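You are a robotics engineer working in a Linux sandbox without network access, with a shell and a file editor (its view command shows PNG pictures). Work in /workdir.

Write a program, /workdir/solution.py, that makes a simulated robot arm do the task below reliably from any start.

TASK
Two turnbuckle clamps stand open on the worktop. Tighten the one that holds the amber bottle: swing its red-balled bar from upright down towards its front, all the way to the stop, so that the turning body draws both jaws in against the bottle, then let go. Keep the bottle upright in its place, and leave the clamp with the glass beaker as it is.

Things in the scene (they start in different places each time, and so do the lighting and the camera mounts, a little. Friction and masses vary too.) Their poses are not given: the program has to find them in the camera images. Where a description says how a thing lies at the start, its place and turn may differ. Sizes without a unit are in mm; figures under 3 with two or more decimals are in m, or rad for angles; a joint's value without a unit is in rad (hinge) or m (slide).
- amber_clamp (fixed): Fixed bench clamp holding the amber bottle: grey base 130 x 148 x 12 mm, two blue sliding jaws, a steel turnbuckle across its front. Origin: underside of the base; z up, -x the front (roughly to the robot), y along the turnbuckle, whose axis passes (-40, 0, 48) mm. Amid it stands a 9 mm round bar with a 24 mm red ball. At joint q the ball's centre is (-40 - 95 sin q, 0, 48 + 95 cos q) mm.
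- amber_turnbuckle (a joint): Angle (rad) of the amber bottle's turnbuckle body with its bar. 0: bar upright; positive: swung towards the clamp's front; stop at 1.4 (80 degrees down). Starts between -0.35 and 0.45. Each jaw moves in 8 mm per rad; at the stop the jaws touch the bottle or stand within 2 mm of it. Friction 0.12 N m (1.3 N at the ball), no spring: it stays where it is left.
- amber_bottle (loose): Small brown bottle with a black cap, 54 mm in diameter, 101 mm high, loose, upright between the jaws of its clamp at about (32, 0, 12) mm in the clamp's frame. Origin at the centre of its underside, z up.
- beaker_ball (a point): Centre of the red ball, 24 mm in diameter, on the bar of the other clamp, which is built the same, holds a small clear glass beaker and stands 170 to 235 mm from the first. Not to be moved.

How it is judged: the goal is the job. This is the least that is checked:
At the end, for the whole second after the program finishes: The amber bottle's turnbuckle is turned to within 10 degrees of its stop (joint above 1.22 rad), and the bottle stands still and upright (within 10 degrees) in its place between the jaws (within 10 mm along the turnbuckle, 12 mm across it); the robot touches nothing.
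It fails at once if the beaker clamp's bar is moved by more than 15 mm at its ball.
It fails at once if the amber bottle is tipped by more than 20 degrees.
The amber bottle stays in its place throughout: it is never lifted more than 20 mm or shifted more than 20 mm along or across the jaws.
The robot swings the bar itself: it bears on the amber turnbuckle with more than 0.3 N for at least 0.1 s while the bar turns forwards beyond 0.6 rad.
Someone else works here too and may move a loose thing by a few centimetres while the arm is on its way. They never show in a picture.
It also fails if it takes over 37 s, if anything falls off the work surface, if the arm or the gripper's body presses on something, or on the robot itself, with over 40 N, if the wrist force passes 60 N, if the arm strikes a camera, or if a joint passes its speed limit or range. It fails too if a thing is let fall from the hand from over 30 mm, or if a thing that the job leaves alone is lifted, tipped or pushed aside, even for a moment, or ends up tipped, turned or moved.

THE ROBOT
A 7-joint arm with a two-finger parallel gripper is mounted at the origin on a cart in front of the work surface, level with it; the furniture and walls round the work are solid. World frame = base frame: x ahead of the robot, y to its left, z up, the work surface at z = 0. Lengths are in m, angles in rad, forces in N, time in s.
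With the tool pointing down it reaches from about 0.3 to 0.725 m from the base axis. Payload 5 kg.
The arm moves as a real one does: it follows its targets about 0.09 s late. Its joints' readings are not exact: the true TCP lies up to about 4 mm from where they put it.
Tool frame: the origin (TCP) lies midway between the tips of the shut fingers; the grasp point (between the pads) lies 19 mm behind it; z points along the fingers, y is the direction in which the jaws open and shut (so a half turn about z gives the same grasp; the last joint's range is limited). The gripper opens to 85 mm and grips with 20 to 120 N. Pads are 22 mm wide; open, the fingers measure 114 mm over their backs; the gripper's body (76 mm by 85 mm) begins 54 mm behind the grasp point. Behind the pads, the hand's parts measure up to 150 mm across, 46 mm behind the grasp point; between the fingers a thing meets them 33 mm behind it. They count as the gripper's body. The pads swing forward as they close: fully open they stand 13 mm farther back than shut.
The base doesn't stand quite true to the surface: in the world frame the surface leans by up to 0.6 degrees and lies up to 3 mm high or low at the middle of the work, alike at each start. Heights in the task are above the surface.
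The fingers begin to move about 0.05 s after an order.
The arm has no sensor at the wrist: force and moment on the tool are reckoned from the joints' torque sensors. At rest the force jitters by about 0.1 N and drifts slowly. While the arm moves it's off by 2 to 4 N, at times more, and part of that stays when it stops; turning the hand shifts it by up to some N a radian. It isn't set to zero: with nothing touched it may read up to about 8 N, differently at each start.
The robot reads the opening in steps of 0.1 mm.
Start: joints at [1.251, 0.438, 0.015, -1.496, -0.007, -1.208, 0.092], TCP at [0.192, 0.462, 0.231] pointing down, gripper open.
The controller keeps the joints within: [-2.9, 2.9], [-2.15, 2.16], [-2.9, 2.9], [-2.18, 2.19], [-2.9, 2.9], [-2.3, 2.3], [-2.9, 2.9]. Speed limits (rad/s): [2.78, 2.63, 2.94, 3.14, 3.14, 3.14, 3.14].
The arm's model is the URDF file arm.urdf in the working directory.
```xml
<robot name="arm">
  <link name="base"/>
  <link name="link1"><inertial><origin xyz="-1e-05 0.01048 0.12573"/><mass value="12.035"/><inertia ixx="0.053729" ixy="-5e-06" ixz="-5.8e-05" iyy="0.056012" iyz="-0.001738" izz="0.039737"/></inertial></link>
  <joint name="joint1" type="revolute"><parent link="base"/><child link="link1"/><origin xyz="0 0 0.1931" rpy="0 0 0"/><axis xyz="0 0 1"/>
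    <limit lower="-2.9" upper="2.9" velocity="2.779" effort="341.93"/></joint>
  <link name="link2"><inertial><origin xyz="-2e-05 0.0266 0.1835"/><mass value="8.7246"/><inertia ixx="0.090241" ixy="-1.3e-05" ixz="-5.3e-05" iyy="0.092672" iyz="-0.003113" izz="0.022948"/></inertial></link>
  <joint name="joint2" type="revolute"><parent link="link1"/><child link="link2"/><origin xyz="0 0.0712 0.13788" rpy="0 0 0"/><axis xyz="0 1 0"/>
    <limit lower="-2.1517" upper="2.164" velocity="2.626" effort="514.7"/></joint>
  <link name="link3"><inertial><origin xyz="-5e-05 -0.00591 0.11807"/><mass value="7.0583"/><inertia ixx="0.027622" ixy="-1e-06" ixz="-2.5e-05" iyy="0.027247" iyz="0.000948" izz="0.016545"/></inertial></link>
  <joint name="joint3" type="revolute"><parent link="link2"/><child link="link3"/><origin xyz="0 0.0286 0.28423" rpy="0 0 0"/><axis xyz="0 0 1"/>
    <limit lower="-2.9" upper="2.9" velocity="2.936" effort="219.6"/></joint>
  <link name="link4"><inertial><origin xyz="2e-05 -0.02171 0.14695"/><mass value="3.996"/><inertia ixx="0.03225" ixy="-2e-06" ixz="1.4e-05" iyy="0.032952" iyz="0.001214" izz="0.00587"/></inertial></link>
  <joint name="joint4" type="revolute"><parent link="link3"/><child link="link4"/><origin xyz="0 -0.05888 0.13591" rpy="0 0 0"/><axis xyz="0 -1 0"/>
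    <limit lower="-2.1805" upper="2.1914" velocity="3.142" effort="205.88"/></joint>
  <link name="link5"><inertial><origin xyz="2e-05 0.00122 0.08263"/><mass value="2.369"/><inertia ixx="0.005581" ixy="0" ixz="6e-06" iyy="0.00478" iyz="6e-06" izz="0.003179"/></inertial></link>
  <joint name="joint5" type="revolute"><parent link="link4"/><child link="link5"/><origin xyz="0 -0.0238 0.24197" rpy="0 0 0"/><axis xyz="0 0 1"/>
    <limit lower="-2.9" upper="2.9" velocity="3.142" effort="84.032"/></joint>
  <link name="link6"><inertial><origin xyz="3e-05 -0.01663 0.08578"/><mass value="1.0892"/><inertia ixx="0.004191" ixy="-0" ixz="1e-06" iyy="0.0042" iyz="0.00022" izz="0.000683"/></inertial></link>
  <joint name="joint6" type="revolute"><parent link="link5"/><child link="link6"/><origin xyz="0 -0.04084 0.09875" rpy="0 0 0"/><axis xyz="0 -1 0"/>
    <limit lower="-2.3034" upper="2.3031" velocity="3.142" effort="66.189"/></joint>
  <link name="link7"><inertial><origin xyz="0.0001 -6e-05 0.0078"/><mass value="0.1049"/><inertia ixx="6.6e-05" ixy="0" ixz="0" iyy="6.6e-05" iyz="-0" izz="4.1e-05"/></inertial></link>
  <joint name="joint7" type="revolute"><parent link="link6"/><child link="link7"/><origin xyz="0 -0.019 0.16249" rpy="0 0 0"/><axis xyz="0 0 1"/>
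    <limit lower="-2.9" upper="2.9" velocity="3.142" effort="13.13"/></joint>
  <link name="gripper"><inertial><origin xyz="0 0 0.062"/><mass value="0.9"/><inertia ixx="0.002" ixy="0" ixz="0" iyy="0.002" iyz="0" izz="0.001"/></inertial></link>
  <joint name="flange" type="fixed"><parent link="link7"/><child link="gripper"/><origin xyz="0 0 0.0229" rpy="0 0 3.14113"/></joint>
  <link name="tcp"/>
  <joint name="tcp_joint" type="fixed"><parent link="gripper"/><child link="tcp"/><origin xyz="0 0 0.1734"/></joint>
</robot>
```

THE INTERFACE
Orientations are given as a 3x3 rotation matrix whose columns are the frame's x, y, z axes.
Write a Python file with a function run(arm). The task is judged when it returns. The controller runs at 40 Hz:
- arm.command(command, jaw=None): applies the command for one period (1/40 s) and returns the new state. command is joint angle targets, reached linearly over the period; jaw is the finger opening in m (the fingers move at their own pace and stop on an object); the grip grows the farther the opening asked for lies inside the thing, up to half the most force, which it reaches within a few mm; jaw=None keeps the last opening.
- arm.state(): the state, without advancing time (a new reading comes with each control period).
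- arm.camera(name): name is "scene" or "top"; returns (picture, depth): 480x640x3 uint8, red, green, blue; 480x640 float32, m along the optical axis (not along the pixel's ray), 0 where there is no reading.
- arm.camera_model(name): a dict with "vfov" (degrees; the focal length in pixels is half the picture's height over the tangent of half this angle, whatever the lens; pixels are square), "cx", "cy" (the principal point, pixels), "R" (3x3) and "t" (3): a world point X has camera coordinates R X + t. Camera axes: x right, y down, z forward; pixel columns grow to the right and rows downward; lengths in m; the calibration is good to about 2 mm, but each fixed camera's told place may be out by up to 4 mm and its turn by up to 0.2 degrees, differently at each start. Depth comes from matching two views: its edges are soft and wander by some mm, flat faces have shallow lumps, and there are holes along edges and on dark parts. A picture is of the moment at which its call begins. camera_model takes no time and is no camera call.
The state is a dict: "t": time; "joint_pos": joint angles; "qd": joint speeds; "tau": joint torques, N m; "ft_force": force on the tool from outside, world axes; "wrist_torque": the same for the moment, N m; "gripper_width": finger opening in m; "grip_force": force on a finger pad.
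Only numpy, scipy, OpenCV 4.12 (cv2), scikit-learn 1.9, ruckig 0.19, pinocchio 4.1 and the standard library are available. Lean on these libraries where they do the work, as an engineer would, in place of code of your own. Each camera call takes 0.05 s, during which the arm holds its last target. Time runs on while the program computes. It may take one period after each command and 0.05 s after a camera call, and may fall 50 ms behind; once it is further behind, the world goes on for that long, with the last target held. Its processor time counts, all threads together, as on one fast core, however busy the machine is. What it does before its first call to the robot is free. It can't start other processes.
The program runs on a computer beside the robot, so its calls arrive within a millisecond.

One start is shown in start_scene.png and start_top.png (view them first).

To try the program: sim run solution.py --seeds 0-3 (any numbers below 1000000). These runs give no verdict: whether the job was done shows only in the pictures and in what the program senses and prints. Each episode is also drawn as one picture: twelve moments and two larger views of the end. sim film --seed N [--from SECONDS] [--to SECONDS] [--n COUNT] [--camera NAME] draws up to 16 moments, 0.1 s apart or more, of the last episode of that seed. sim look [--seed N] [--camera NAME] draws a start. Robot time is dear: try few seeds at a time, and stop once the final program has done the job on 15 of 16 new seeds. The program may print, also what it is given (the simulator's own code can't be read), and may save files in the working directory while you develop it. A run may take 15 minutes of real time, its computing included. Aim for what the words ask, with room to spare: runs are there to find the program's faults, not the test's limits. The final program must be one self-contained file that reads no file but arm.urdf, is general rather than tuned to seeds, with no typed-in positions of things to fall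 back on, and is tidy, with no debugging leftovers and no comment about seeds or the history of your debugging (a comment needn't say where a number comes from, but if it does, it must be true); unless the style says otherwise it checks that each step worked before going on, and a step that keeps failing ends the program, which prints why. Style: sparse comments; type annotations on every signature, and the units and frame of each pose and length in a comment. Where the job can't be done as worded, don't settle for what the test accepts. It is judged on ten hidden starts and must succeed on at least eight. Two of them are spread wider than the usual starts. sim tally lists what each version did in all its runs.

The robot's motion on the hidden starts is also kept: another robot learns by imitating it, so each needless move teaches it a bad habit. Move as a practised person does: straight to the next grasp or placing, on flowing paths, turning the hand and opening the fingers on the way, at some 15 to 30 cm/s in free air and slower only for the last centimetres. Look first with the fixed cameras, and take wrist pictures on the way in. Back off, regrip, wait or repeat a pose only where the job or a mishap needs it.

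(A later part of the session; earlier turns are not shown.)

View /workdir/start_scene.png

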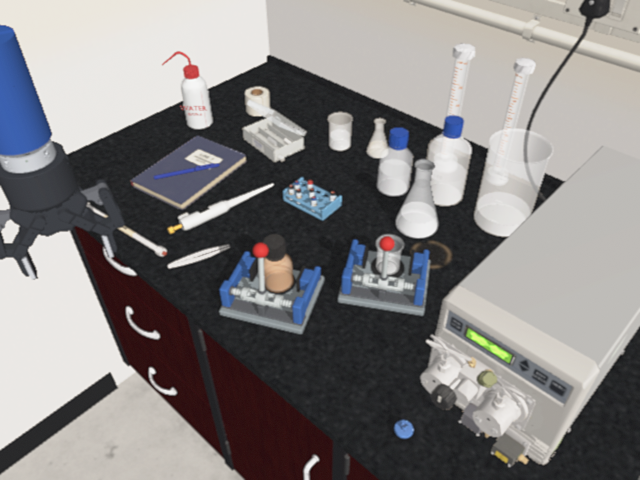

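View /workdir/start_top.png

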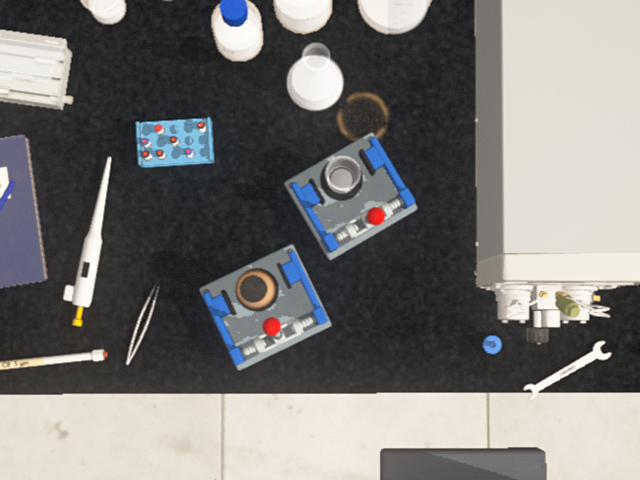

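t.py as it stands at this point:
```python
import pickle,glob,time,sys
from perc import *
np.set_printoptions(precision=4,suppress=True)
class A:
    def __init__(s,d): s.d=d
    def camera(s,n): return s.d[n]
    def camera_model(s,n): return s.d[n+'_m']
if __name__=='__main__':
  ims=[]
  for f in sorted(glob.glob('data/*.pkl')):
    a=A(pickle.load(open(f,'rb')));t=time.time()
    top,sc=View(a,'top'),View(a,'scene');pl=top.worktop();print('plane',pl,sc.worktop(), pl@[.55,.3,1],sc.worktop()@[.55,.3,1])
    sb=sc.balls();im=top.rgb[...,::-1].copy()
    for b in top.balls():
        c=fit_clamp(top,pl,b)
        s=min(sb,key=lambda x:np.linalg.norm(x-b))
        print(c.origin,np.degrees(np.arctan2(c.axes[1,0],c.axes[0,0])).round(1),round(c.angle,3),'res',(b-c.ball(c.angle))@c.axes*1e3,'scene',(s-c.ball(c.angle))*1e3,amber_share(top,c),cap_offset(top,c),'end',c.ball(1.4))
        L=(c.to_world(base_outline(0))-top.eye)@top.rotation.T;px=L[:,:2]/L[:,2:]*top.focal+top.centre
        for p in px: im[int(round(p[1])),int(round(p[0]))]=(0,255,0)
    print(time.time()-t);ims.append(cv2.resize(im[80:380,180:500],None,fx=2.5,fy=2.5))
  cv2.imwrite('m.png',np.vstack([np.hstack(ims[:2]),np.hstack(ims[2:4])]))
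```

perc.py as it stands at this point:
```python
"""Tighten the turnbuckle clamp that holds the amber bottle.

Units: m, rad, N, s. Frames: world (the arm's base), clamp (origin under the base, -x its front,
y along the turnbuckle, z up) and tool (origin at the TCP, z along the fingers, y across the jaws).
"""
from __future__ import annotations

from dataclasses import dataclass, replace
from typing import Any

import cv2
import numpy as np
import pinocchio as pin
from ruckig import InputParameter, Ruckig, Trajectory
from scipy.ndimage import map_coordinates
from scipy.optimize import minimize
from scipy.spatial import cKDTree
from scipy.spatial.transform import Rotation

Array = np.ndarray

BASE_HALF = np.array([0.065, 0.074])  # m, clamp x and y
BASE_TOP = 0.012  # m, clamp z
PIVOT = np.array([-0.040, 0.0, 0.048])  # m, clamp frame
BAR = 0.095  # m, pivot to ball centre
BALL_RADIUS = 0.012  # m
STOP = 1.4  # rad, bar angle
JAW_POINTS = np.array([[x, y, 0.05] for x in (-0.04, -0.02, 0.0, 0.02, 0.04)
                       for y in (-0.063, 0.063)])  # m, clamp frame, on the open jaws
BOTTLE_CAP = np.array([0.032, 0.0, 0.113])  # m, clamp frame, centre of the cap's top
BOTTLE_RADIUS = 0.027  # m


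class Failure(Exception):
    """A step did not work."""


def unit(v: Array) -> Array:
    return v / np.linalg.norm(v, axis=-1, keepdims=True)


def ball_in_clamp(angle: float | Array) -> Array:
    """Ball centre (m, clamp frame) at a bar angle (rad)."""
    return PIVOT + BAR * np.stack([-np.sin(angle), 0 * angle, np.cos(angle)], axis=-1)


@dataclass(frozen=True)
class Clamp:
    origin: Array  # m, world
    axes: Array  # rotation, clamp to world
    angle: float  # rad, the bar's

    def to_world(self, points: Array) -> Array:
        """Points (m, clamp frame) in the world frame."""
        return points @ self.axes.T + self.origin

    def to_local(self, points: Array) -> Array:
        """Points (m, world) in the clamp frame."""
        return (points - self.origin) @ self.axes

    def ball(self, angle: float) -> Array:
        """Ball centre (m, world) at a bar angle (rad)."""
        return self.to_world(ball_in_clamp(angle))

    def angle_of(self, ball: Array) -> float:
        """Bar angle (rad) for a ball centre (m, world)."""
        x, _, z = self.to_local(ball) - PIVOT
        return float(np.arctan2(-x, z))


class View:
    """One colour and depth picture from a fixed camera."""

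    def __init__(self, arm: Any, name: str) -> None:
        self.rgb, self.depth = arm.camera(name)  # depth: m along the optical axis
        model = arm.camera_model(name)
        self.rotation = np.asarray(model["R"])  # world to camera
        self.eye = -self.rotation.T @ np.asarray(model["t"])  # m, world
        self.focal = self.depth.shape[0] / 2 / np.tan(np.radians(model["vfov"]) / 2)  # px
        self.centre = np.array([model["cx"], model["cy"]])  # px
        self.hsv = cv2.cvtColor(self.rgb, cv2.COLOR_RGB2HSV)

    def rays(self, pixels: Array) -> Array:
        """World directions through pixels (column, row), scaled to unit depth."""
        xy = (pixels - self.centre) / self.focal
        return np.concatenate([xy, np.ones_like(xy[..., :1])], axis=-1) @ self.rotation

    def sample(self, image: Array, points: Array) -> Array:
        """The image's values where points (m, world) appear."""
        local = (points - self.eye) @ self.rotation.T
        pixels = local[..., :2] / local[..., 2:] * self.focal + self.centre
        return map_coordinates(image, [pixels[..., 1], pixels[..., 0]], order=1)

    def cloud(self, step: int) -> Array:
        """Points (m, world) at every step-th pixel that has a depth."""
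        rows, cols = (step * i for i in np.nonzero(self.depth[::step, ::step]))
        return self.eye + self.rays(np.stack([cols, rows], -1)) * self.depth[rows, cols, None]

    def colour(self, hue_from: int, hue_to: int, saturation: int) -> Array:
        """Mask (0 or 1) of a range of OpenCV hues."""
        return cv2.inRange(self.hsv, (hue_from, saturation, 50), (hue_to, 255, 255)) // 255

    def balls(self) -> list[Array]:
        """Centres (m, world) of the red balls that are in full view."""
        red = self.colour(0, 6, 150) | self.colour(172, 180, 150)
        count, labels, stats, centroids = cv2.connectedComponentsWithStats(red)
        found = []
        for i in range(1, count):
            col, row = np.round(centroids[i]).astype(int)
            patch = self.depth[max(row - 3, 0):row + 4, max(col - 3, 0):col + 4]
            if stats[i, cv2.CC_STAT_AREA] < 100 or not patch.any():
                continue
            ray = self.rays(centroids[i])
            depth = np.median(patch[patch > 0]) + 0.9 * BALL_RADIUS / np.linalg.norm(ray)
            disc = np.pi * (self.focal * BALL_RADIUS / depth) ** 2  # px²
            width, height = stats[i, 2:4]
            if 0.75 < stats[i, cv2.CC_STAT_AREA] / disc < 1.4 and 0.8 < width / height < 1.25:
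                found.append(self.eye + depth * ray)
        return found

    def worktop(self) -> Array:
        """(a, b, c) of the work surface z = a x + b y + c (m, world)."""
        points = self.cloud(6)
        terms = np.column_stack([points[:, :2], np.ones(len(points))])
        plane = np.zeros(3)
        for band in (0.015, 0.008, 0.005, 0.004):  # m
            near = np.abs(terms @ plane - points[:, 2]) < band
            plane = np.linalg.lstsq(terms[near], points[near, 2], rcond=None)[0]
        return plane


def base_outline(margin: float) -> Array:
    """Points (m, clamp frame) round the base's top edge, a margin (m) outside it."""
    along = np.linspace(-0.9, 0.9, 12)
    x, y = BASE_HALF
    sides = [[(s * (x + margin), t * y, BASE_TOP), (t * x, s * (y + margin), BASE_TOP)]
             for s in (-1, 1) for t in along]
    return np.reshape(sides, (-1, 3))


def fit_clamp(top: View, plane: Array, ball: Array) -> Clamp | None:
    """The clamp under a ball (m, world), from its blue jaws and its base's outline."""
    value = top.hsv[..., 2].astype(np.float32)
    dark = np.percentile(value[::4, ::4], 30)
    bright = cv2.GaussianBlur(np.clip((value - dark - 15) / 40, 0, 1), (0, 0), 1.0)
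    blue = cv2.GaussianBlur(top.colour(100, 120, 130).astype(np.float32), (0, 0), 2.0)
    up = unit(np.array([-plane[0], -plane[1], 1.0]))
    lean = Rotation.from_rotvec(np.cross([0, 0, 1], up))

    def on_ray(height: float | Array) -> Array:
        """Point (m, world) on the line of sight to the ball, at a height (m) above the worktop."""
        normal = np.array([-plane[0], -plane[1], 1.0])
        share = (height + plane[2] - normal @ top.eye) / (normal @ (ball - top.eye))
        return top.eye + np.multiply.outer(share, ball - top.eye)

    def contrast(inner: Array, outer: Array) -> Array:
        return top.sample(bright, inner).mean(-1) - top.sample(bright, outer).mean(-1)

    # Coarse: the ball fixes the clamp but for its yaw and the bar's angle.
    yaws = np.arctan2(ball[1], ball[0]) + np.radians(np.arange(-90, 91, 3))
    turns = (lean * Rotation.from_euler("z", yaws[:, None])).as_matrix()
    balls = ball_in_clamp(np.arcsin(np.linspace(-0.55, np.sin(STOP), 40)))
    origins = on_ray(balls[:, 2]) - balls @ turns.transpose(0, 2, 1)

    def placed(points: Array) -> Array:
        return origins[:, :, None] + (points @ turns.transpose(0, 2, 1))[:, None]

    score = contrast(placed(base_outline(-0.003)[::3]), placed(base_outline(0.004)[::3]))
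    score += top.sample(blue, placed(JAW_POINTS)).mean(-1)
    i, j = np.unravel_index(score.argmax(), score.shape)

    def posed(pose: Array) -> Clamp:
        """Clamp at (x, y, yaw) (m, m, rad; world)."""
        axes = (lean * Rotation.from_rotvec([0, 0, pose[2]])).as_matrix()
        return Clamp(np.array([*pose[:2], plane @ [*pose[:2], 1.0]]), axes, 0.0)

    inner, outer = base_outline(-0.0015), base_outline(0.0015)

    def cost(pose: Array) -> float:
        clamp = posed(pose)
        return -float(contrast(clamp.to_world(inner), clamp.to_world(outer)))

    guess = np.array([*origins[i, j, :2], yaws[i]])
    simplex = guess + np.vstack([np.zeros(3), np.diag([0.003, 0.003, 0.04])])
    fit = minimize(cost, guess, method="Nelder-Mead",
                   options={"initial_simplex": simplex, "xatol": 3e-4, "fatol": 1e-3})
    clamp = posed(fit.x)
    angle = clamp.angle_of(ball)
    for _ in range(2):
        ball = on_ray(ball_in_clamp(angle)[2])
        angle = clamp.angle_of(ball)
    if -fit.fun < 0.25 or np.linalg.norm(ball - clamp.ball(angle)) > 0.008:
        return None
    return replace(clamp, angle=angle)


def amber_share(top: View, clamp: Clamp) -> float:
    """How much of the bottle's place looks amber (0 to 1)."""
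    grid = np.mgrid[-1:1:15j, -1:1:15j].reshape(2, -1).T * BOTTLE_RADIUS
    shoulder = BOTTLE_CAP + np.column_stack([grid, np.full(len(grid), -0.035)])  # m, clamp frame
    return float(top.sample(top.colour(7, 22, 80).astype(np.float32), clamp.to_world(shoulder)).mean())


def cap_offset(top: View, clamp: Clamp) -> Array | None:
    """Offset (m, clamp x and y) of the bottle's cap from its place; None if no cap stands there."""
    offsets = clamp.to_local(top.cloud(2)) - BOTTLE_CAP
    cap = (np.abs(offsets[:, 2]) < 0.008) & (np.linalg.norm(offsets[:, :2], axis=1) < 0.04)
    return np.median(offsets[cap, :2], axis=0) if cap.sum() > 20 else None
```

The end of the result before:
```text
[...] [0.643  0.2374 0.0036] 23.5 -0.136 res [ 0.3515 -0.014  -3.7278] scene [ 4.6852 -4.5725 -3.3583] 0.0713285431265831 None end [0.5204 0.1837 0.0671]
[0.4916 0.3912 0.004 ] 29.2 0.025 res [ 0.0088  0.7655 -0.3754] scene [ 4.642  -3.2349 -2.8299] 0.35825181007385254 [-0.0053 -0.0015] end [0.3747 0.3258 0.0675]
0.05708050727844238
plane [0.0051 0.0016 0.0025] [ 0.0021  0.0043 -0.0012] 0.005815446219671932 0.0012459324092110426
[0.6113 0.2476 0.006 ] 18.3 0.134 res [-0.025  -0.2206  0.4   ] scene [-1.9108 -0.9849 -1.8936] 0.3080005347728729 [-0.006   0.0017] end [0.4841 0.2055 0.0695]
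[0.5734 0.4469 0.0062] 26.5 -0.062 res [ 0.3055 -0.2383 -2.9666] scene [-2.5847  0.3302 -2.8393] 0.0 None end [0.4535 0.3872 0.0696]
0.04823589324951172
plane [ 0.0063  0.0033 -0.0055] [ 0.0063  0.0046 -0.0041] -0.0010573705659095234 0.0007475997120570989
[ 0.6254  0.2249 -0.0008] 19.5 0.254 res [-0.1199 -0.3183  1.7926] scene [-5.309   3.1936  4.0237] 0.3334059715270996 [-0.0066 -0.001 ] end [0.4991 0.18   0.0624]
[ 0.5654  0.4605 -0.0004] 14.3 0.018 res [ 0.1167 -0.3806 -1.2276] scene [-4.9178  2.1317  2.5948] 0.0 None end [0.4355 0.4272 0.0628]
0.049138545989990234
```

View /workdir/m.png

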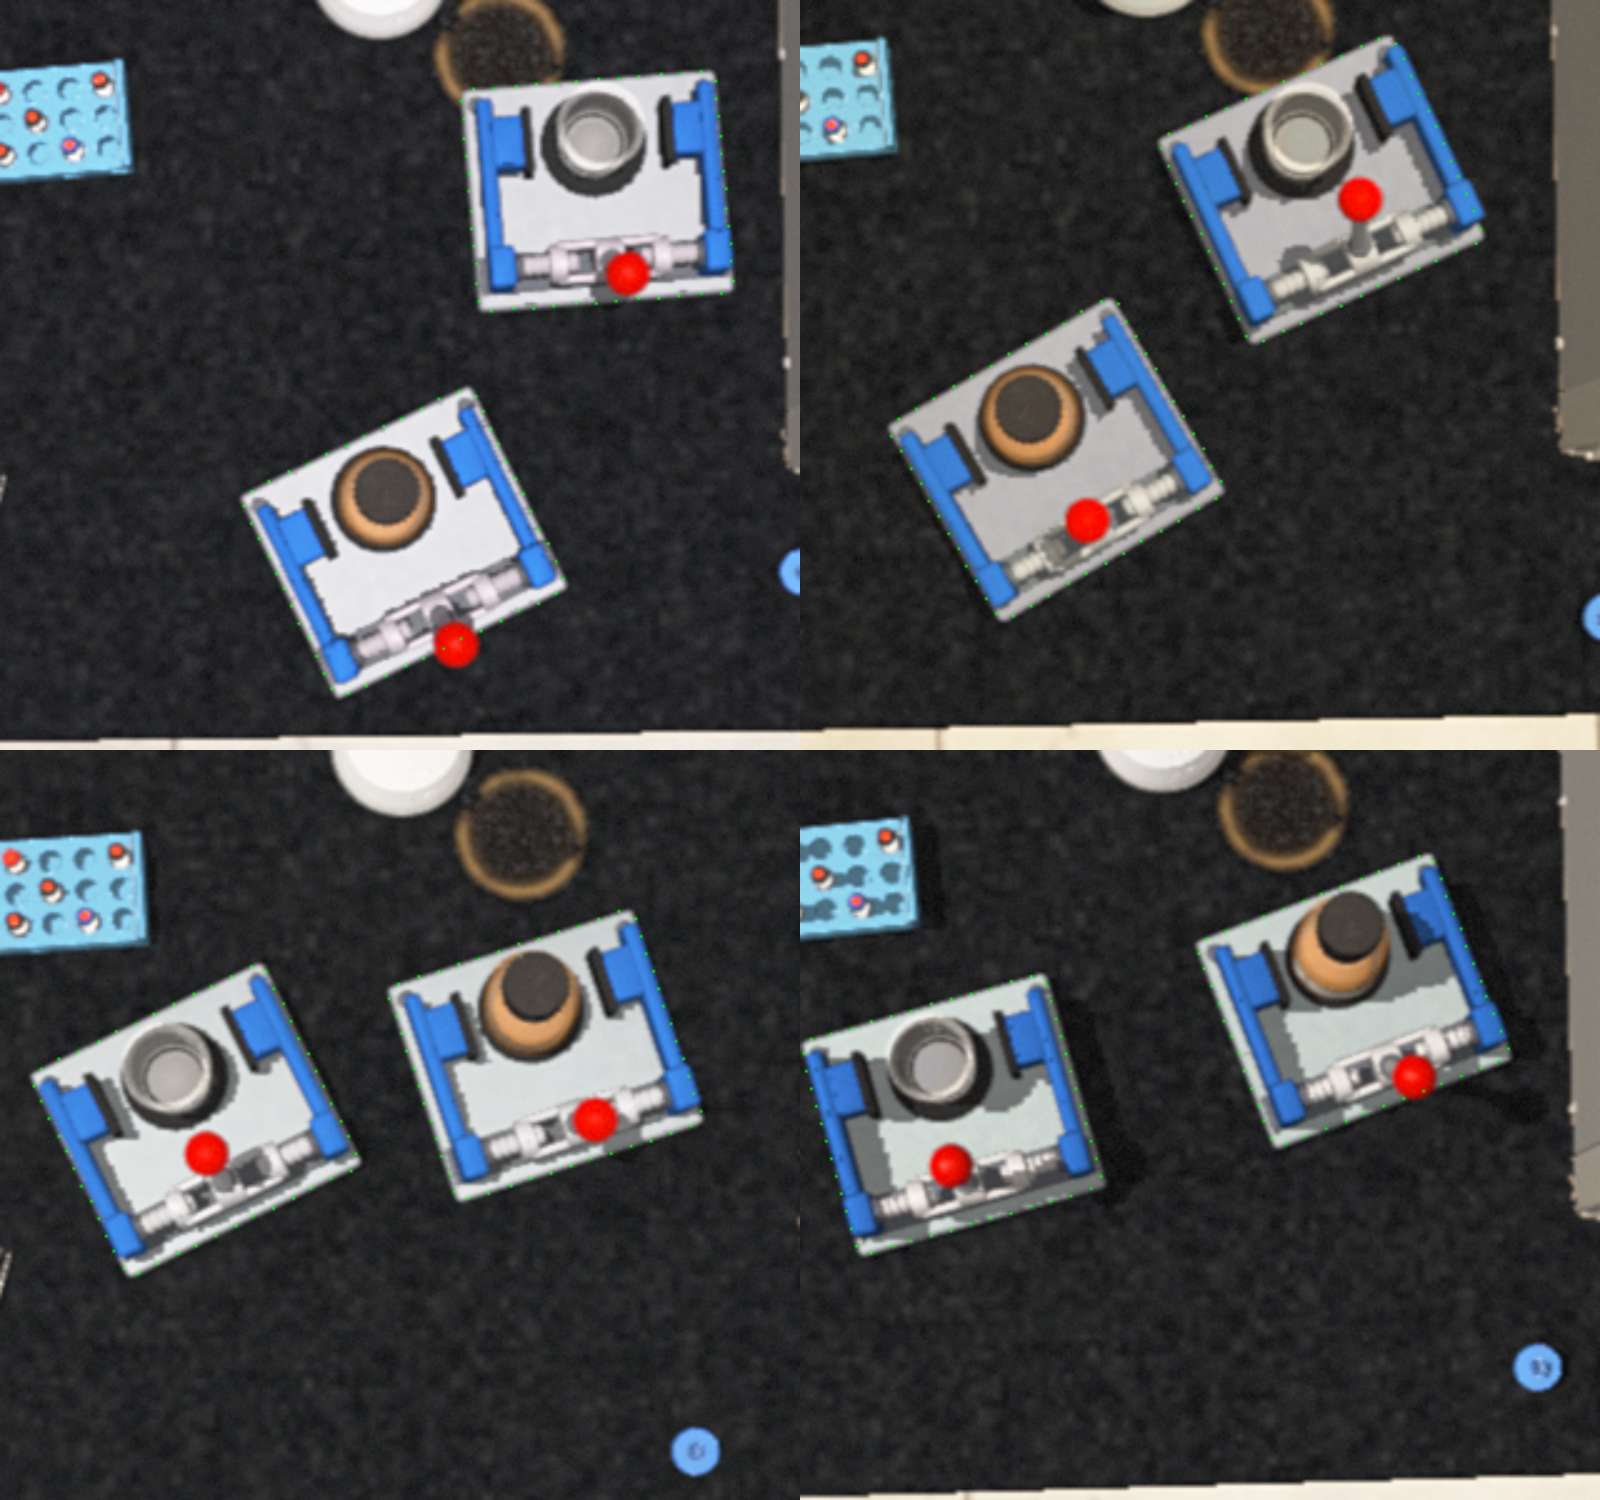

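```bash
cd /workdir; cat > t2.py <<'E'
from t import *
ims=[];prof=[]
for f in sorted(glob.glob('data/*.pkl')):
    a=A(pickle.load(open(f,'rb')))
    top=View(a,'top');pl=top.worktop()
    for b in top.balls():
        c=fit_clamp(top,pl,b)
        X,Y=np.meshgrid(np.arange(80,-80,-1/3),np.arange(80,-80,-1/3),indexing='ij')
        P=c.to_world(np.stack([X,Y,0*X+50],-1)/1e3)
        im=np.stack([top.sample(top.rgb[...,k],P) for k in (2,1,0)],-1).copy()
        for x,col in((-40,(0,255,0)),(-45,(0,255,255)),(32,(0,255,0)),(27,(0,255,255))): im[(80-x)*3,::4]=col
        im[::4,240]=(0,255,0)
        ims.append(im)
cv2.imwrite('m.png',np.vstack([np.hstack(ims[:4]),np.hstack(ims[4:8])]))
E
python t2.py
```

View /workdir/m.png

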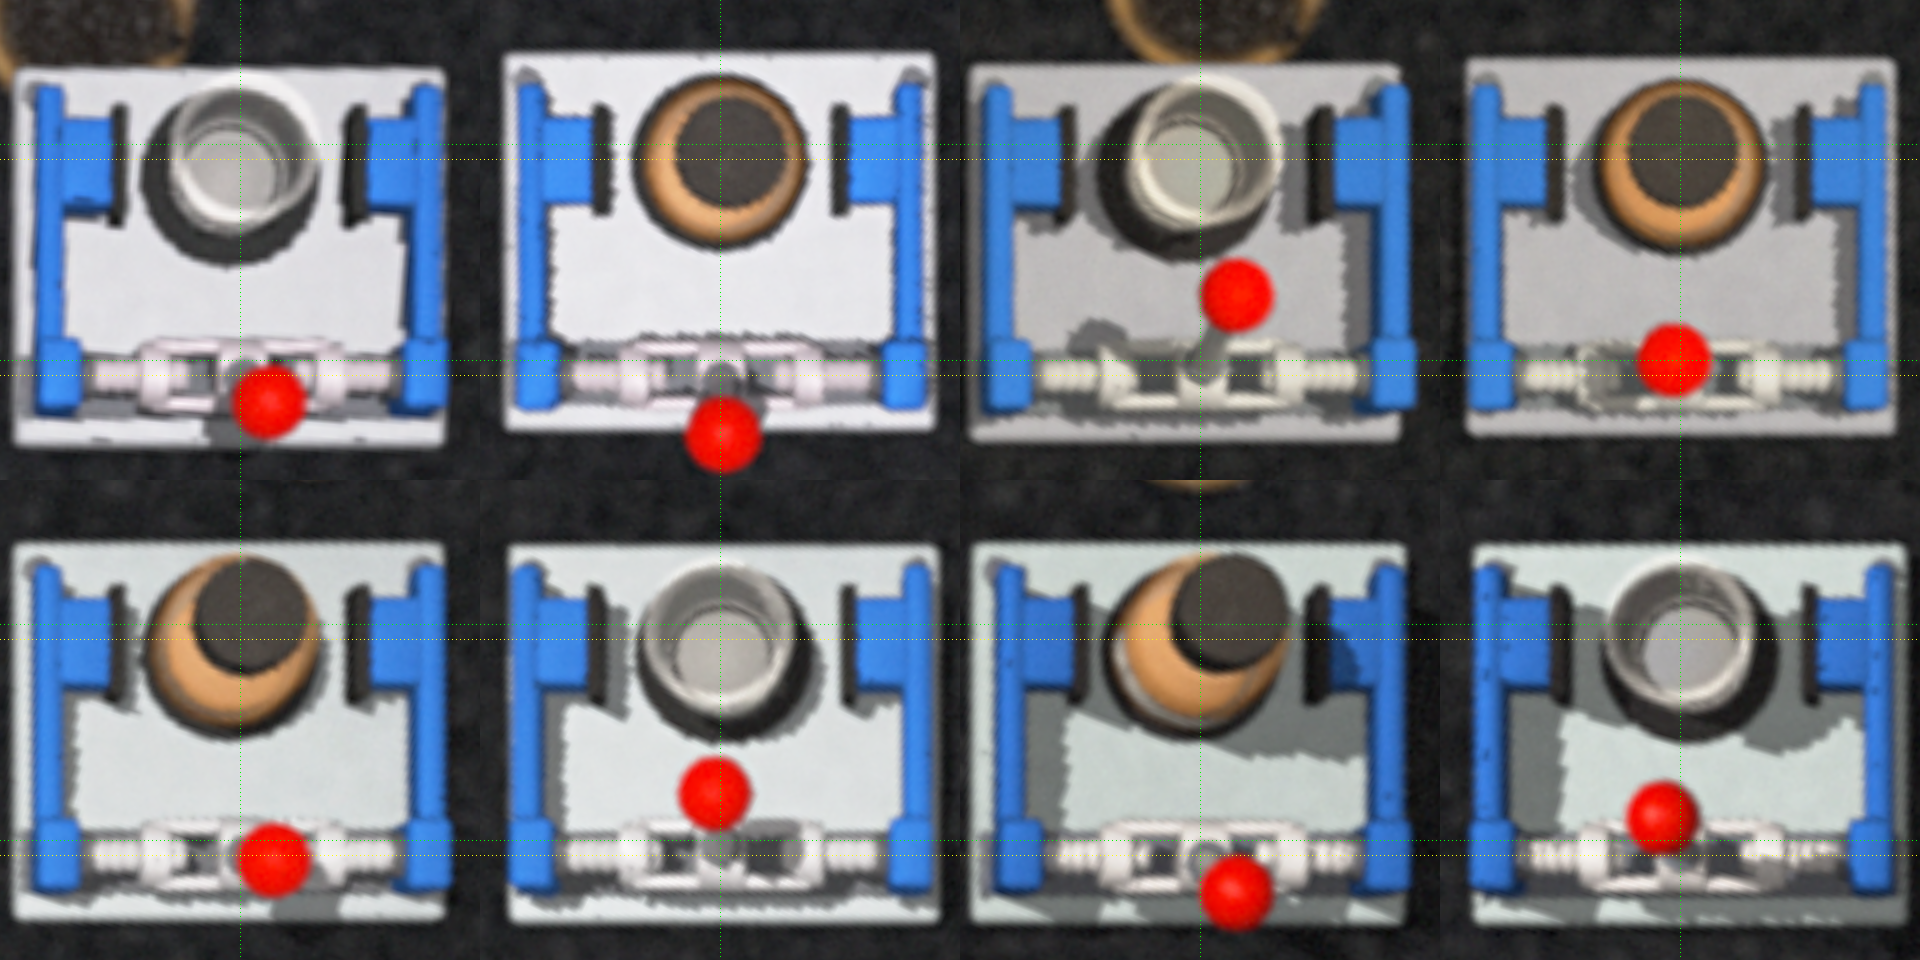

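```bash
cd /workdir; python - <<'E'
s=open('perc.py').read()
s=s.replace("BASE_TOP = 0.012  # m, clamp z\n","BASE_TOP = np.array([0.005, 0.0, 0.012])  # m, clamp frame, centre of the base's top face\n")
s=s.replace("t * y, BASE_TOP), (t * x, s * (y + margin), BASE_TOP)]","t * y, 0.0), (t * x, s * (y + margin), 0.0)]").replace("return np.reshape(sides, (-1, 3))","return BASE_TOP + np.reshape(sides, (-1, 3))")
open('perc.py','w').write(s)
E
mkdir -p looks; time (for s in $(seq 4 83); do p=$(sim look --seed $s --camera top | awk '{print $2}'); mv $p looks/$s.png; done)
cat > t3.py <<'E'
from t import *
d=pickle.load(open(sorted(glob.glob('data/*.pkl'))[1],'rb'))
out=[]
for s in range(4,84):
    rgb=cv2.imread(f'looks/{s}.png')[...,::-1].copy()
    d['top']=(rgb,np.full((480,640),1.268,'f4'))
    top=View(A(d),'top');bs=top.balls()
    cs=[fit_clamp(top,np.zeros(3),b) for b in bs]
    if len(cs)!=2 or None in cs: print(s,'bad',len(cs),[c is None for c in cs]);cs=[c for c in cs if c]
    sh=[amber_share(top,c) for c in cs];c=cs[np.argmax(sh)]
    e=c.ball(1.4)
    ys=np.arange(.2,-.05,-.001);P=np.stack([0*ys+.6,ys,0*ys],-1)
    v=top.sample(top.hsv[...,2],P)>62
    yw=ys[np.nonzero(~v)[0].max()]
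    o=[k for k in cs if k is not c]
    out.append((s,e[0],e[1]-yw+.105,np.degrees(np.arctan2(c.axes[1,0],c.axes[0,0])),c.angle,max(sh),min(sh),np.hypot(*c.ball(c.angle)[:2]),min(np.linalg.norm((c.ball(a)-o[0].ball(o[0].angle))[:2]) for a in np.linspace(c.angle,1.4,9)) if o else 0))
out=np.array(out);print(out[np.argsort(out[:,2])][:16]);print(out.min(0),out.max(0));print(out[np.argsort(out[:,4])][:5]);print(out[np.argsort(out[:,8])][:5]);print(out[np.argsort(-out[:,7])][:3])
E
python t3.py
```

```text
71 bad 0 []

real	2m42.093s
user	0m2.537s
sys	0m0.865s
Traceback (most recent call last):
  File "/workdir/t3.py", line 10, in <module>
    sh=[amber_share(top,c) for c in cs];c=cs[np.argmax(sh)]
                                             ~~~~~~~~~^^^^
ValueError: attempt to get argmax of an empty sequence
```

View /workdir/looks/71.png

```bash
cd /workdir; python - <<'E'
import cv2,numpy as np
for s in range(4,84):
    im=cv2.imread(f'looks/{s}.png');h=cv2.cvtColor(im,cv2.COLOR_BGR2HSV)
    red=(((h[...,0]<=6)|(h[...,0]>=172))&(h[...,1]>150)&(h[...,2]>50)).astype('u1')
    n,l,st,c=cv2.connectedComponentsWithStats(red)
    print(s,[tuple(map(int,x[2:])) for x in st[1:] if x[4]>60],np.percentile(h[...,2],30),end=' | ')
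E
```

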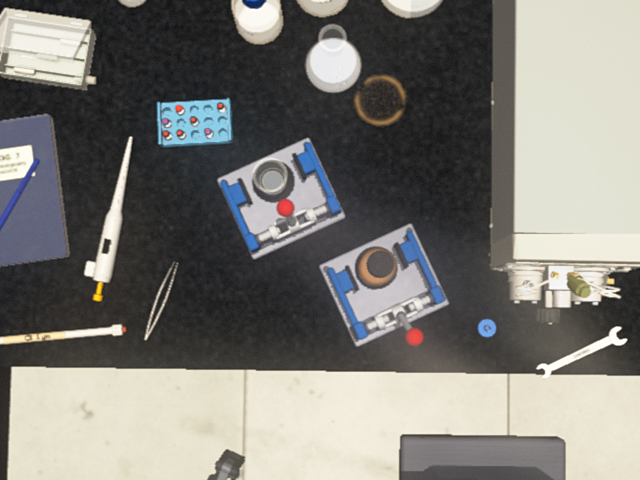

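```text
4 [(20, 18, 292), (16, 18, 227)] 40.0 | 5 [(17, 17, 229), (18, 17, 235)] 42.0 | 6 [(17, 16, 208), (18, 18, 248)] 53.0 | 7 [(19, 18, 264), (20, 19, 300)] 39.0 | 8 [(18, 17, 243), (19, 20, 269)] 41.0 | 9 [(16, 17, 218), (19, 18, 260)] 39.0 | 10 [(18, 18, 245), (17, 17, 222)] 43.0 | 11 [(19, 19, 279), (17, 19, 257)] 36.0 | 12 [(16, 17, 203), (19, 19, 278)] 38.0 | 13 [(19, 18, 261), (16, 18, 233)] 48.0 | 14 [(20, 20, 303), (20, 19, 272)] 37.0 | 15 [(18, 17, 232), (17, 17, 227)] 56.0 | 16 [(17, 17, 220), (17, 17, 222)] 40.0 | 17 [(17, 18, 241), (19, 17, 242)] 47.0 | 18 [(18, 16, 220), (18, 18, 253)] 38.0 | 19 [(18, 19, 250), (18, 17, 227)] 43.0 | 20 [(18, 17, 239), (18, 18, 242)] 44.0 | 21 [(16, 17, 214), (18, 17, 250)] 50.0 | 22 [(17, 17, 223), (18, 18, 231)] 41.0 | 23 [(17, 18, 237), (18, 17, 238)] 37.0 | 24 [(17, 18, 229), (18, 17, 231)] 47.0 | 25 [(18, 18, 248), (17, 17, 231)] 47.0 | 26 [(18, 18, 264), (17, 17, 224)] 43.0 | 27 [(19, 17, 255), (17, 18, 226)] 38.0 | 28 [(18, 18, 242), (18, 17, 245)] 39.0 | 29 [(19, 17, 249), (18, 17, 241)] 36.0 | 30 [(17, 17, 225), (19, 18, 259)] 44.0 | 31 [(17, 18, 228), (16, 17, 218)] 38.0 | 32 [(17, 18, 232), (16, 18, 225)] 43.0 | 33 [(17, 17, 222), (17, 18, 230)] 43.0 | 34 [(17, 17, 225), (18, 17, 231)] 54.0 | 35 [(18, 17, 228), (18, 18, 238)] 51.0 | 36 [(16, 17, 226), (17, 17, 229)] 45.0 | 37 [(18, 18, 241), (18, 19, 266)] 39.0 | 38 [(17, 17, 227), (16, 17, 219)] 49.0 | 39 [(17, 18, 254), (20, 19, 285)] 40.0 | 40 [(18, 18, 262), (19, 19, 263)] 42.0 | 41 [(18, 18, 237), (18, 19, 253)] 47.0 | 42 [(17, 18, 228), (18, 18, 245)] 53.0 | 43 [(20, 19, 293), (20, 19, 285)] 39.0 | 44 [(18, 17, 231), (20, 19, 289)] 36.0 | 45 [(18, 17, 238), (20, 20, 302)] 37.0 | 46 [(18, 18, 236), (17, 17, 235)] 41.0 | 47 [(18, 19, 262), (20, 20, 302)] 38.0 | 48 [(19, 18, 270), (20, 18, 281)] 37.0 | 49 [(18, 17, 231), (18, 19, 254)] 47.0 | 50 [(20, 19, 283), (18, 17, 231)] 40.0 | 51 [(19, 19, 284), (19, 17, 246)] 41.0 | 52 [(19, 19, 272), (18, 17, 240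)] 35.0 | 53 [(18, 18, 243), (17, 18, 248)] 38.0 | 54 [(17, 17, 214), (19, 18, 251)] 50.0 | 55 [(20, 19, 272), (17, 17, 234)] 38.0 | 56 [(17, 17, 220), (17, 17, 232)] 36.0 | 57 [(17, 17, 232), (18, 18, 241)] 38.0 | 58 [(17, 17, 224), (18, 18, 262)] 52.0 | 59 [(17, 17, 223), (17, 17, 226)] 44.0 | 60 [(18, 18, 239), (17, 18, 244)] 47.0 | 61 [(17, 18, 238), (20, 18, 276)] 41.0 | 62 [(19, 19, 257), (18, 17, 245)] 42.0 | 63 [(17, 17, 235), (17, 18, 220)] 48.0 | 64 [(18, 18, 239), (19, 18, 265)] 42.0 | 65 [(18, 17, 237), (20, 19, 283)] 40.0 | 66 [(17, 17, 224), (17, 17, 223)] 40.0 | 67 [(18, 18, 233), (17, 17, 232)] 37.0 | 68 [(17, 18, 226), (18, 17, 227)] 45.0 | 69 [(17, 18, 237), (17, 17, 236)] 45.0 | 70 [(18, 17, 229), (16, 17, 216)] 45.0 | 71 [(15, 17, 196), (15, 16, 184)] 49.0 | 72 [(17, 18, 243), (17, 18, 243)] 47.0 | 73 [(19, 19, 259), (17, 17, 227)] 37.0 | 74 [(19, 18, 250), (21, 21, 307)] 37.0 | 75 [(19, 18, 268), (18, 17, 223)] 36.0 | 76 [(17, 17, 236), (19, 19, 276)] 38.0 | 77 [(19, 19, 272), (17, 17, 224)] 38.0 | 78 [(18, 17, 227), (16, 19, 242)] 42.0 | 79 [(17, 17, 230), (18, 18, 255)] 52.0 | 80 [(18, 18, 245), (19, 19, 277)] 37.0 | 81 [(17, 17, 223), (16, 16, 213)] 46.0 | 82 [(17, 17, 222), (16, 17, 216)] 43.0 | 83 [(18, 18, 256), (17, 17, 230)] 53.0 |
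```

```bash
cd /workdir; python - <<'E'
s=open('perc.py').read()
s=s.replace("self.colour(0, 6, 150) | self.colour(172, 180, 150)","self.colour(0, 5, 115) | self.colour(172, 180, 115)")
s=s.replace("0.75 < stats[i, cv2.CC_STAT_AREA] / disc < 1.4 and 0.8 < width / height < 1.25","0.65 < stats[i, cv2.CC_STAT_AREA] / disc < 1.7 and 0.7 < width / height < 1.4")
s=s.replace("""    dark = np.percentile(value[::4, ::4], 30)
""","""    ring = np.linspace(0, 2 * np.pi, 90)
    around = ball * [1, 1, 0] + 0.13 * np.column_stack([np.cos(ring), np.sin(ring), 0 * ring])
    dark = np.percentile(top.sample(value, around), 40)
""")
s=s.replace("top.colour(100, 120, 130)","top.colour(100, 120, 100)").replace("top.colour(7, 22, 80)","top.colour(7, 20, 70)")
open('perc.py','w').write(s)
E
python t.py; python t3.py
```

```text
plane [ 0.0022 -0.0019  0.0017] [ 0.0068 -0.0011 -0.0073] 0.002380831081465384 -0.0038729641184768304
[0.6513 0.2019 0.0028] 3.9 0.202 res [ 0.3006 -0.2492 -2.6534] scene [ 3.3766  4.9589 -4.2192] 0.008322592824697495 None end [0.5179 0.193  0.0667]
[0.4497 0.3151 0.0021] 25.0 0.177 res [-0.0764 -0.1936 -2.0611] scene [ 3.3274  6.5335 -5.5407] 0.39447903633117676 [ 0.0017 -0.0023] end [0.3284 0.2587 0.0661]
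0.060414791107177734
plane [0.0025 0.0052 0.0007] [ 0.0051  0.0033 -0.005 ] 0.0036572405538429953 -0.0011471184978564994
[0.6384 0.2355 0.0035] 23.5 -0.189 res [ 0.2742  0.1013 -2.9293] scene [ 4.604  -4.5482 -2.6052] 0.0035976574290543795 None end [0.5157 0.1818 0.0671]
[0.4872 0.3888 0.004 ] 29.1 -0.029 res [ 0.0106  0.8227 -0.4555] scene [ 4.5624 -3.2328 -2.7418] 0.423421710729599 [-0.0003 -0.0015] end [0.3704 0.3234 0.0675]
0.055004119873046875
plane [0.0051 0.0016 0.0025] [ 0.0021  0.0043 -0.0012] 0.005815446219671932 0.0012459324092110426
[0.6065 0.246  0.006 ] 18.3 0.079 res [ 0.0088 -0.368  -0.1389] scene [-2.1315 -1.2315 -2.6214] 0.3655850291252136 [-0.001   0.0017] end [0.4793 0.2039 0.0695]
[0.5689 0.4447 0.0061] 26.5 -0.117 res [ 0.2565 -0.1003 -2.4926] scene [-2.9093  0.1815 -2.5016] 0.0 None end [0.449  0.385  0.0696]
0.05346202850341797
plane [ 0.0063  0.0033 -0.0055] [ 0.0063  0.0046 -0.0041] -0.0010573705659095234 0.0007475997120570989
[ 0.6207  0.2232 -0.0009] 19.5 0.201 res [-0.0434 -0.3739  0.6555] scene [-5.0533  3.2534  3.0261] 0.38057786226272583 [-0.0016 -0.001 ] end [0.4944 0.1784 0.0623]
[ 0.5605  0.4592 -0.0005] 14.3 -0.035 res [ 0.1129 -0.198  -1.1918] scene [-4.7127  2.1191  2.6866] 0.0 None end [0.4306 0.426  0.0628]
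0.05145096778869629
79 bad 2 [False, True]
[[70.      0.3336  0.1588 27.5836 -0.2287  0.3203  0.      0.49    0.2506]
 [43.      0.4377  0.1606 28.1106  0.3994  0.3715  0.      0.519   0.2471]
 [75.      0.4262  0.1651 24.7976  0.2664  0.3507  0.      0.527   0.2253]
 [ 8.      0.3457  0.1661 27.8687  0.0846  0.3943  0.      0.4691  0.2138]
 [48.      0.3239  0.1661 26.64    0.1749  0.4061  0.      0.4362  0.2366]
 [50.      0.4691  0.1677 27.6446  0.338   0.3475  0.      0.554   0.2333]
 [44.      0.3629  0.1715 29.0336  0.3435  0.391   0.      0.4538  0.2536]
 [41.      0.4352  0.1732 26.4381 -0.3662  0.326   0.      0.5911  0.1742]
 [34.      0.3853  0.1748 26.3731 -0.2573  0.3467  0.      0.5372  0.1909]
 [56.      0.4927  0.1765 27.2706 -0.2098  0.3608  0.      0.6374  0.2247]
 [79.      0.4752  0.1768 32.0502 -0.1867  0.      0.      0.6164  0.    ]
 [46.      0.5187  0.1783 25.3076 -0.3071  0.3881  0.      0.6614  0.1903]
 [30.      0.3956  0.1793 23.2623  0.2084  0.3808  0.      0.5004  0.2323]
 [ 6.      0.4379  0.1799 20.3853 -0.2125  0.2914  0.      0.5844  0.2136]
 [26.      0.4783  0.1825 25.8503  0.2739  0.3391  0.      0.5774  0.2179]
 [57.      0.3712  0.1828 21.0941 -0.2187  0.3695  0.      0.5153  0.1953]]
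[ 4.      0.2864  0.1588 16.4491 -0.391   0.      0.      0.4362  0.    ] [83.      0.5187  0.4026 32.0502  0.3994  0.4165  0.0123  0.6692  0.2582]
[[33.      0.2864  0.3473 20.4034 -0.391   0.3892  0.      0.5479  0.2079]
 [42.      0.408   0.1989 23.5518 -0.3757  0.3277  0.      0.5781  0.1906]
 [41.      0.4352  0.1732 26.4381 -0.3662  0.326   0.      0.5911  0.1742]
 [20.      0.3369  0.3752 24.3822 -0.351   0.3905  0.      0.6261  0.1997]
 [63.      0.3375  0.3489 22.8515 -0.3281  0.362   0.      0.5855  0.2028]]
[[79.      0.4752  0.1768 32.0502 -0.1867  0.      0.      0.6164  0.    ]
 [80.      0.4243  0.331  24.1493  0.0575  0.3765  0.      0.6259  0.1341]
 [10.      0.4702  0.2344 20.3771  0.2189  0.3683  0.      0.6047  0.1499]
 [49.      0.4736  0.206  22.5853 -0.2896  0.333   0.      0.6266  0.1642]
 [32.      0.4138  0.3728 21.1369 -0.2608  0.3472  0.      0.6692  0.1647]]
[[32.      0.4138  0.3728 21.1369 -0.2608  0.3472  0.      0.6692  0.1647]
 [46.      0.5187  0.1783 25.3076 -0.3071  0.3881  0.      0.6614  0.1903]
 [65.      0.4105  0.4026 20.3302  0.0081  0.3688  0.      0.6595  0.2058]]
```

```bash
cd /workdir; sed 's/    if -fit.fun < 0.25/    print(-fit.fun,score.max(),(ball-clamp.ball(angle))@clamp.axes,angle,guess,fit.x)\n&/' perc.py > percd.py; cat > t4.py <<'E'
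from t import *
import percd
d=pickle.load(open(sorted(glob.glob('data/*.pkl'))[1],'rb'))
for s in [79,71,11,6,15,34]:
    rgb=cv2.imread(f'looks/{s}.png')[...,::-1].copy()
    d['top']=(rgb,np.full((480,640),1.268,'f4'))
    top=View(A(d),'top');print(s);[percd.fit_clamp(top,np.zeros(3),b) for b in top.balls()]
E
python t4.py
```

View /workdir/looks/79.png

```text
79
0.5364857912063599 1.7447107 [ 0.    -0.002  0.   ] -0.18671759408378447 [0.5882 0.2462 0.5993] [0.5884 0.2477 0.5594]
0.2330935299396515 1.3037286 [ 0.     -0.0012 -0.0001] 0.28507117294736484 [0.3948 0.4405 0.2792] [0.3946 0.4423 0.2878]
71
0.5641002058982849 1.7041531 [0.     0.0008 0.    ] -0.17875754841932226 [0.582  0.3907 0.3892] [0.5803 0.3896 0.411 ]
0.550707995891571 1.5243967 [ 0.      0.0002 -0.    ] 0.33885230441578684 [0.4526 0.2451 0.4054] [0.4539 0.246  0.4137]
11
0.6108559370040894 1.7715135 [ 0.    -0.001 -0.   ] 0.25374392505633464 [0.4772 0.4367 0.362 ] [0.4781 0.4382 0.3619]
0.5888344049453735 1.9000475 [ 0.     -0.0013 -0.    ] 0.010952755324154462 [0.4282 0.212  0.3146] [0.4289 0.2129 0.2989]
6
0.5959771275520325 1.7369231 [0.    0.002 0.   ] -0.21250004069444614 [0.564  0.2211 0.3235] [0.5631 0.2194 0.3558]
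0.5919952988624573 1.5706 [ 0.      0.0012 -0.    ] 0.29441975507466817 [0.5564 0.4397 0.2879] [0.5577 0.4396 0.2985]
15
0.6452505588531494 1.8714788 [ 0.      0.0014 -0.    ] 0.028780073565399994 [0.5373 0.418  0.367 ] [0.5367 0.4166 0.3742]
0.5229356288909912 1.723608 [-0.      0.0016 -0.    ] -0.2070234032624063 [0.4876 0.2041 0.2955] [0.4871 0.2027 0.3146]
34
0.5891445875167847 1.6507407 [0.     0.0022 0.    ] -0.2572756503965275 [0.506  0.2275 0.4225] [0.5051 0.2252 0.4603]
0.6557596325874329 1.8389435 [-0.      0.0014 -0.    ] -0.04140246507618138 [0.5201 0.4257 0.4383] [0.5204 0.4242 0.4342]
```

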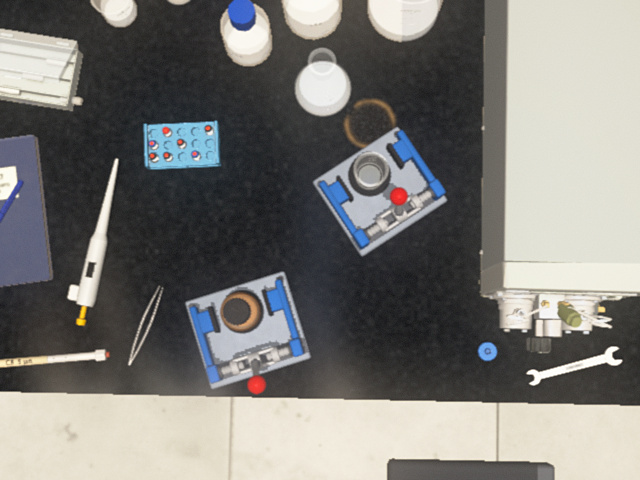

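```bash
cd /workdir; python - <<'E'
s=open('perc.py').read()
a=s.index("    value = top.hsv[..., 2]");b=s.index("    blue = cv2")
s=s[:a]+"    value = cv2.GaussianBlur(top.hsv[..., 2].astype(np.float32), (0, 0), 0.8)\n"+s[b:]
s=s.replace("        return top.sample(bright, inner).mean(-1) - top.sample(bright, outer).mean(-1)","        inside, outside = top.sample(value, inner), top.sample(value, outer)\n        return ((inside - outside) / (inside + outside + 60)).mean(-1)")
s=s.replace("score += top.sample(blue","score += 0.3 * top.sample(blue").replace("-fit.fun < 0.25","-fit.fun < 0.08").replace('"fatol": 1e-3','"fatol": 2e-4')
open('perc.py','w').write(s)
E
sed 's/    if -fit.fun < 0/    print(-fit.fun,score.max(),(ball-clamp.ball(angle))@clamp.axes,angle,guess,fit.x)\n&/' perc.py > percd.py; python t4.py; python t.py; python t3.py | grep -E "bad|\] \["
```

```text
79
0.2560896575450897 0.64966995 [ 0.     -0.0017  0.    ] -0.18726888623900795 [0.5882 0.2462 0.5993] [0.5885 0.2474 0.5589]
0.2593475878238678 0.61657476 [ 0.     -0.0001 -0.0001] 0.2711212523263778 [0.3948 0.4405 0.2792] [0.3938 0.4407 0.2857]
71
0.22933058440685272 0.60824835 [0.     0.0008 0.    ] -0.17860591768353615 [0.582  0.3907 0.3892] [0.5803 0.3897 0.411 ]
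0.22293519973754883 0.5188115 [ 0.      0.0002 -0.    ] 0.3394651123664913 [0.4526 0.2451 0.4054] [0.4539 0.246  0.4137]
11
0.33520984649658203 0.7487252 [ 0.     -0.0007 -0.    ] 0.252660177665728 [0.4772 0.4367 0.362 ] [0.4781 0.4378 0.3622]
0.3511393070220947 0.82674 [ 0.     -0.0012 -0.    ] 0.009763422487708917 [0.4282 0.212  0.3146] [0.4288 0.2128 0.2979]
6
0.2721933424472809 0.64269936 [0.     0.0017 0.    ] -0.21347794912757134 [0.564  0.2211 0.3235] [0.563  0.2195 0.3532]
0.2688957154750824 0.6025866 [ 0.     0.001 -0.   ] 0.29169553687189026 [0.5564 0.4397 0.2879] [0.5575 0.4397 0.2976]
15
0.3182097375392914 0.7078285 [ 0.      0.0015 -0.    ] 0.028850083431872942 [0.5373 0.418  0.367 ] [0.5367 0.4165 0.3746]
0.2751401960849762 0.67315304 [-0.      0.0039 -0.    ] -0.20649342130706888 [0.4876 0.2041 0.2955] [0.4879 0.2007 0.3249]
34
0.27759063243865967 0.62398714 [0.    0.003 0.   ] -0.2556396889853077 [0.506  0.2275 0.4225] [0.5055 0.2247 0.4635]
0.3114759027957916 0.68755233 [-0.      0.0015 -0.    ] -0.041432638656809524 [0.5201 0.4257 0.4383] [0.5205 0.4241 0.4351]
plane [ 0.0022 -0.0019  0.0017] [ 0.0068 -0.0011 -0.0073] 0.002380831081465384 -0.0038729641184768304
[0.6513 0.2019 0.0028] 3.9 0.202 res [ 0.3007 -0.2244 -2.6543] scene [ 3.3751  4.9836 -4.2202] 0.008302171714603901 None end [0.5179 0.193  0.0667]
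[0.4498 0.315  0.0021] 24.9 0.177 res [-0.0761 -0.1478 -2.0551] scene [ 3.3081  6.5751 -5.5348] 0.39322081208229065 [ 0.0017 -0.0022] end [0.3285 0.2588 0.0661]
0.06697440147399902
plane [0.0025 0.0052 0.0007] [ 0.0051  0.0033 -0.005 ] 0.0036572405538429953 -0.0011471184978564994
[0.6383 0.2356 0.0035] 23.5 -0.189 res [ 0.2743 -0.0951 -2.9267] scene [ 4.6825 -4.7286 -2.6033] 0.0037308475002646446 None end [0.5156 0.1821 0.0671]
[0.4872 0.3888 0.004 ] 29.2 -0.029 res [ 0.0106  0.8346 -0.4556] scene [ 4.5565 -3.2225 -2.7418] 0.4234425723552704 [-0.0003 -0.0015] end [0.3704 0.3233 0.0675]
0.059912919998168945
plane [0.0051 0.0016 0.0025] [ 0.0021  0.0043 -0.0012] 0.005815446219671932 0.0012459324092110426
[0.6065 0.2457 0.006 ] 18.4 0.079 res [ 0.0091  0.0557 -0.1442] scene [-2.2644 -0.8292 -2.6267] 0.36421728134155273 [-0.0009  0.002 ] end [0.4794 0.2035 0.0695]
[0.5691 0.4446 0.0061] 26.5 -0.116 res [ 0.2574  0.0355 -2.5008] scene [-2.969   0.3033 -2.5099] 0.0 None end [0.4492 0.3849 0.0696]
0.049160003662109375
plane [ 0.0063  0.0033 -0.0055] [ 0.0063  0.0046 -0.0041] -0.0010573705659095234 0.0007475997120570989
[ 0.6208  0.2229 -0.0009] 19.7 0.201 res [-0.0426  0.104   0.6477] scene [-5.2125  3.704   3.0188] 0.3818090260028839 [-0.0015 -0.0007] end [0.4945 0.1777 0.0623]
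[ 0.5605  0.4582 -0.0005] 14.2 -0.038 res [ 0.1119  0.6981 -1.1819] scene [-4.9342  2.9872  2.698 ] 0.0 None end [0.4306 0.4251 0.0627]
0.050334930419921875
[ 4.      0.2656  0.1591 16.3722 -0.3906  0.2786  0.      0.4362  0.1342] [83.      0.5188  0.4031 28.9723  0.3994  0.4168  0.0102  0.6692  0.303 ]
```

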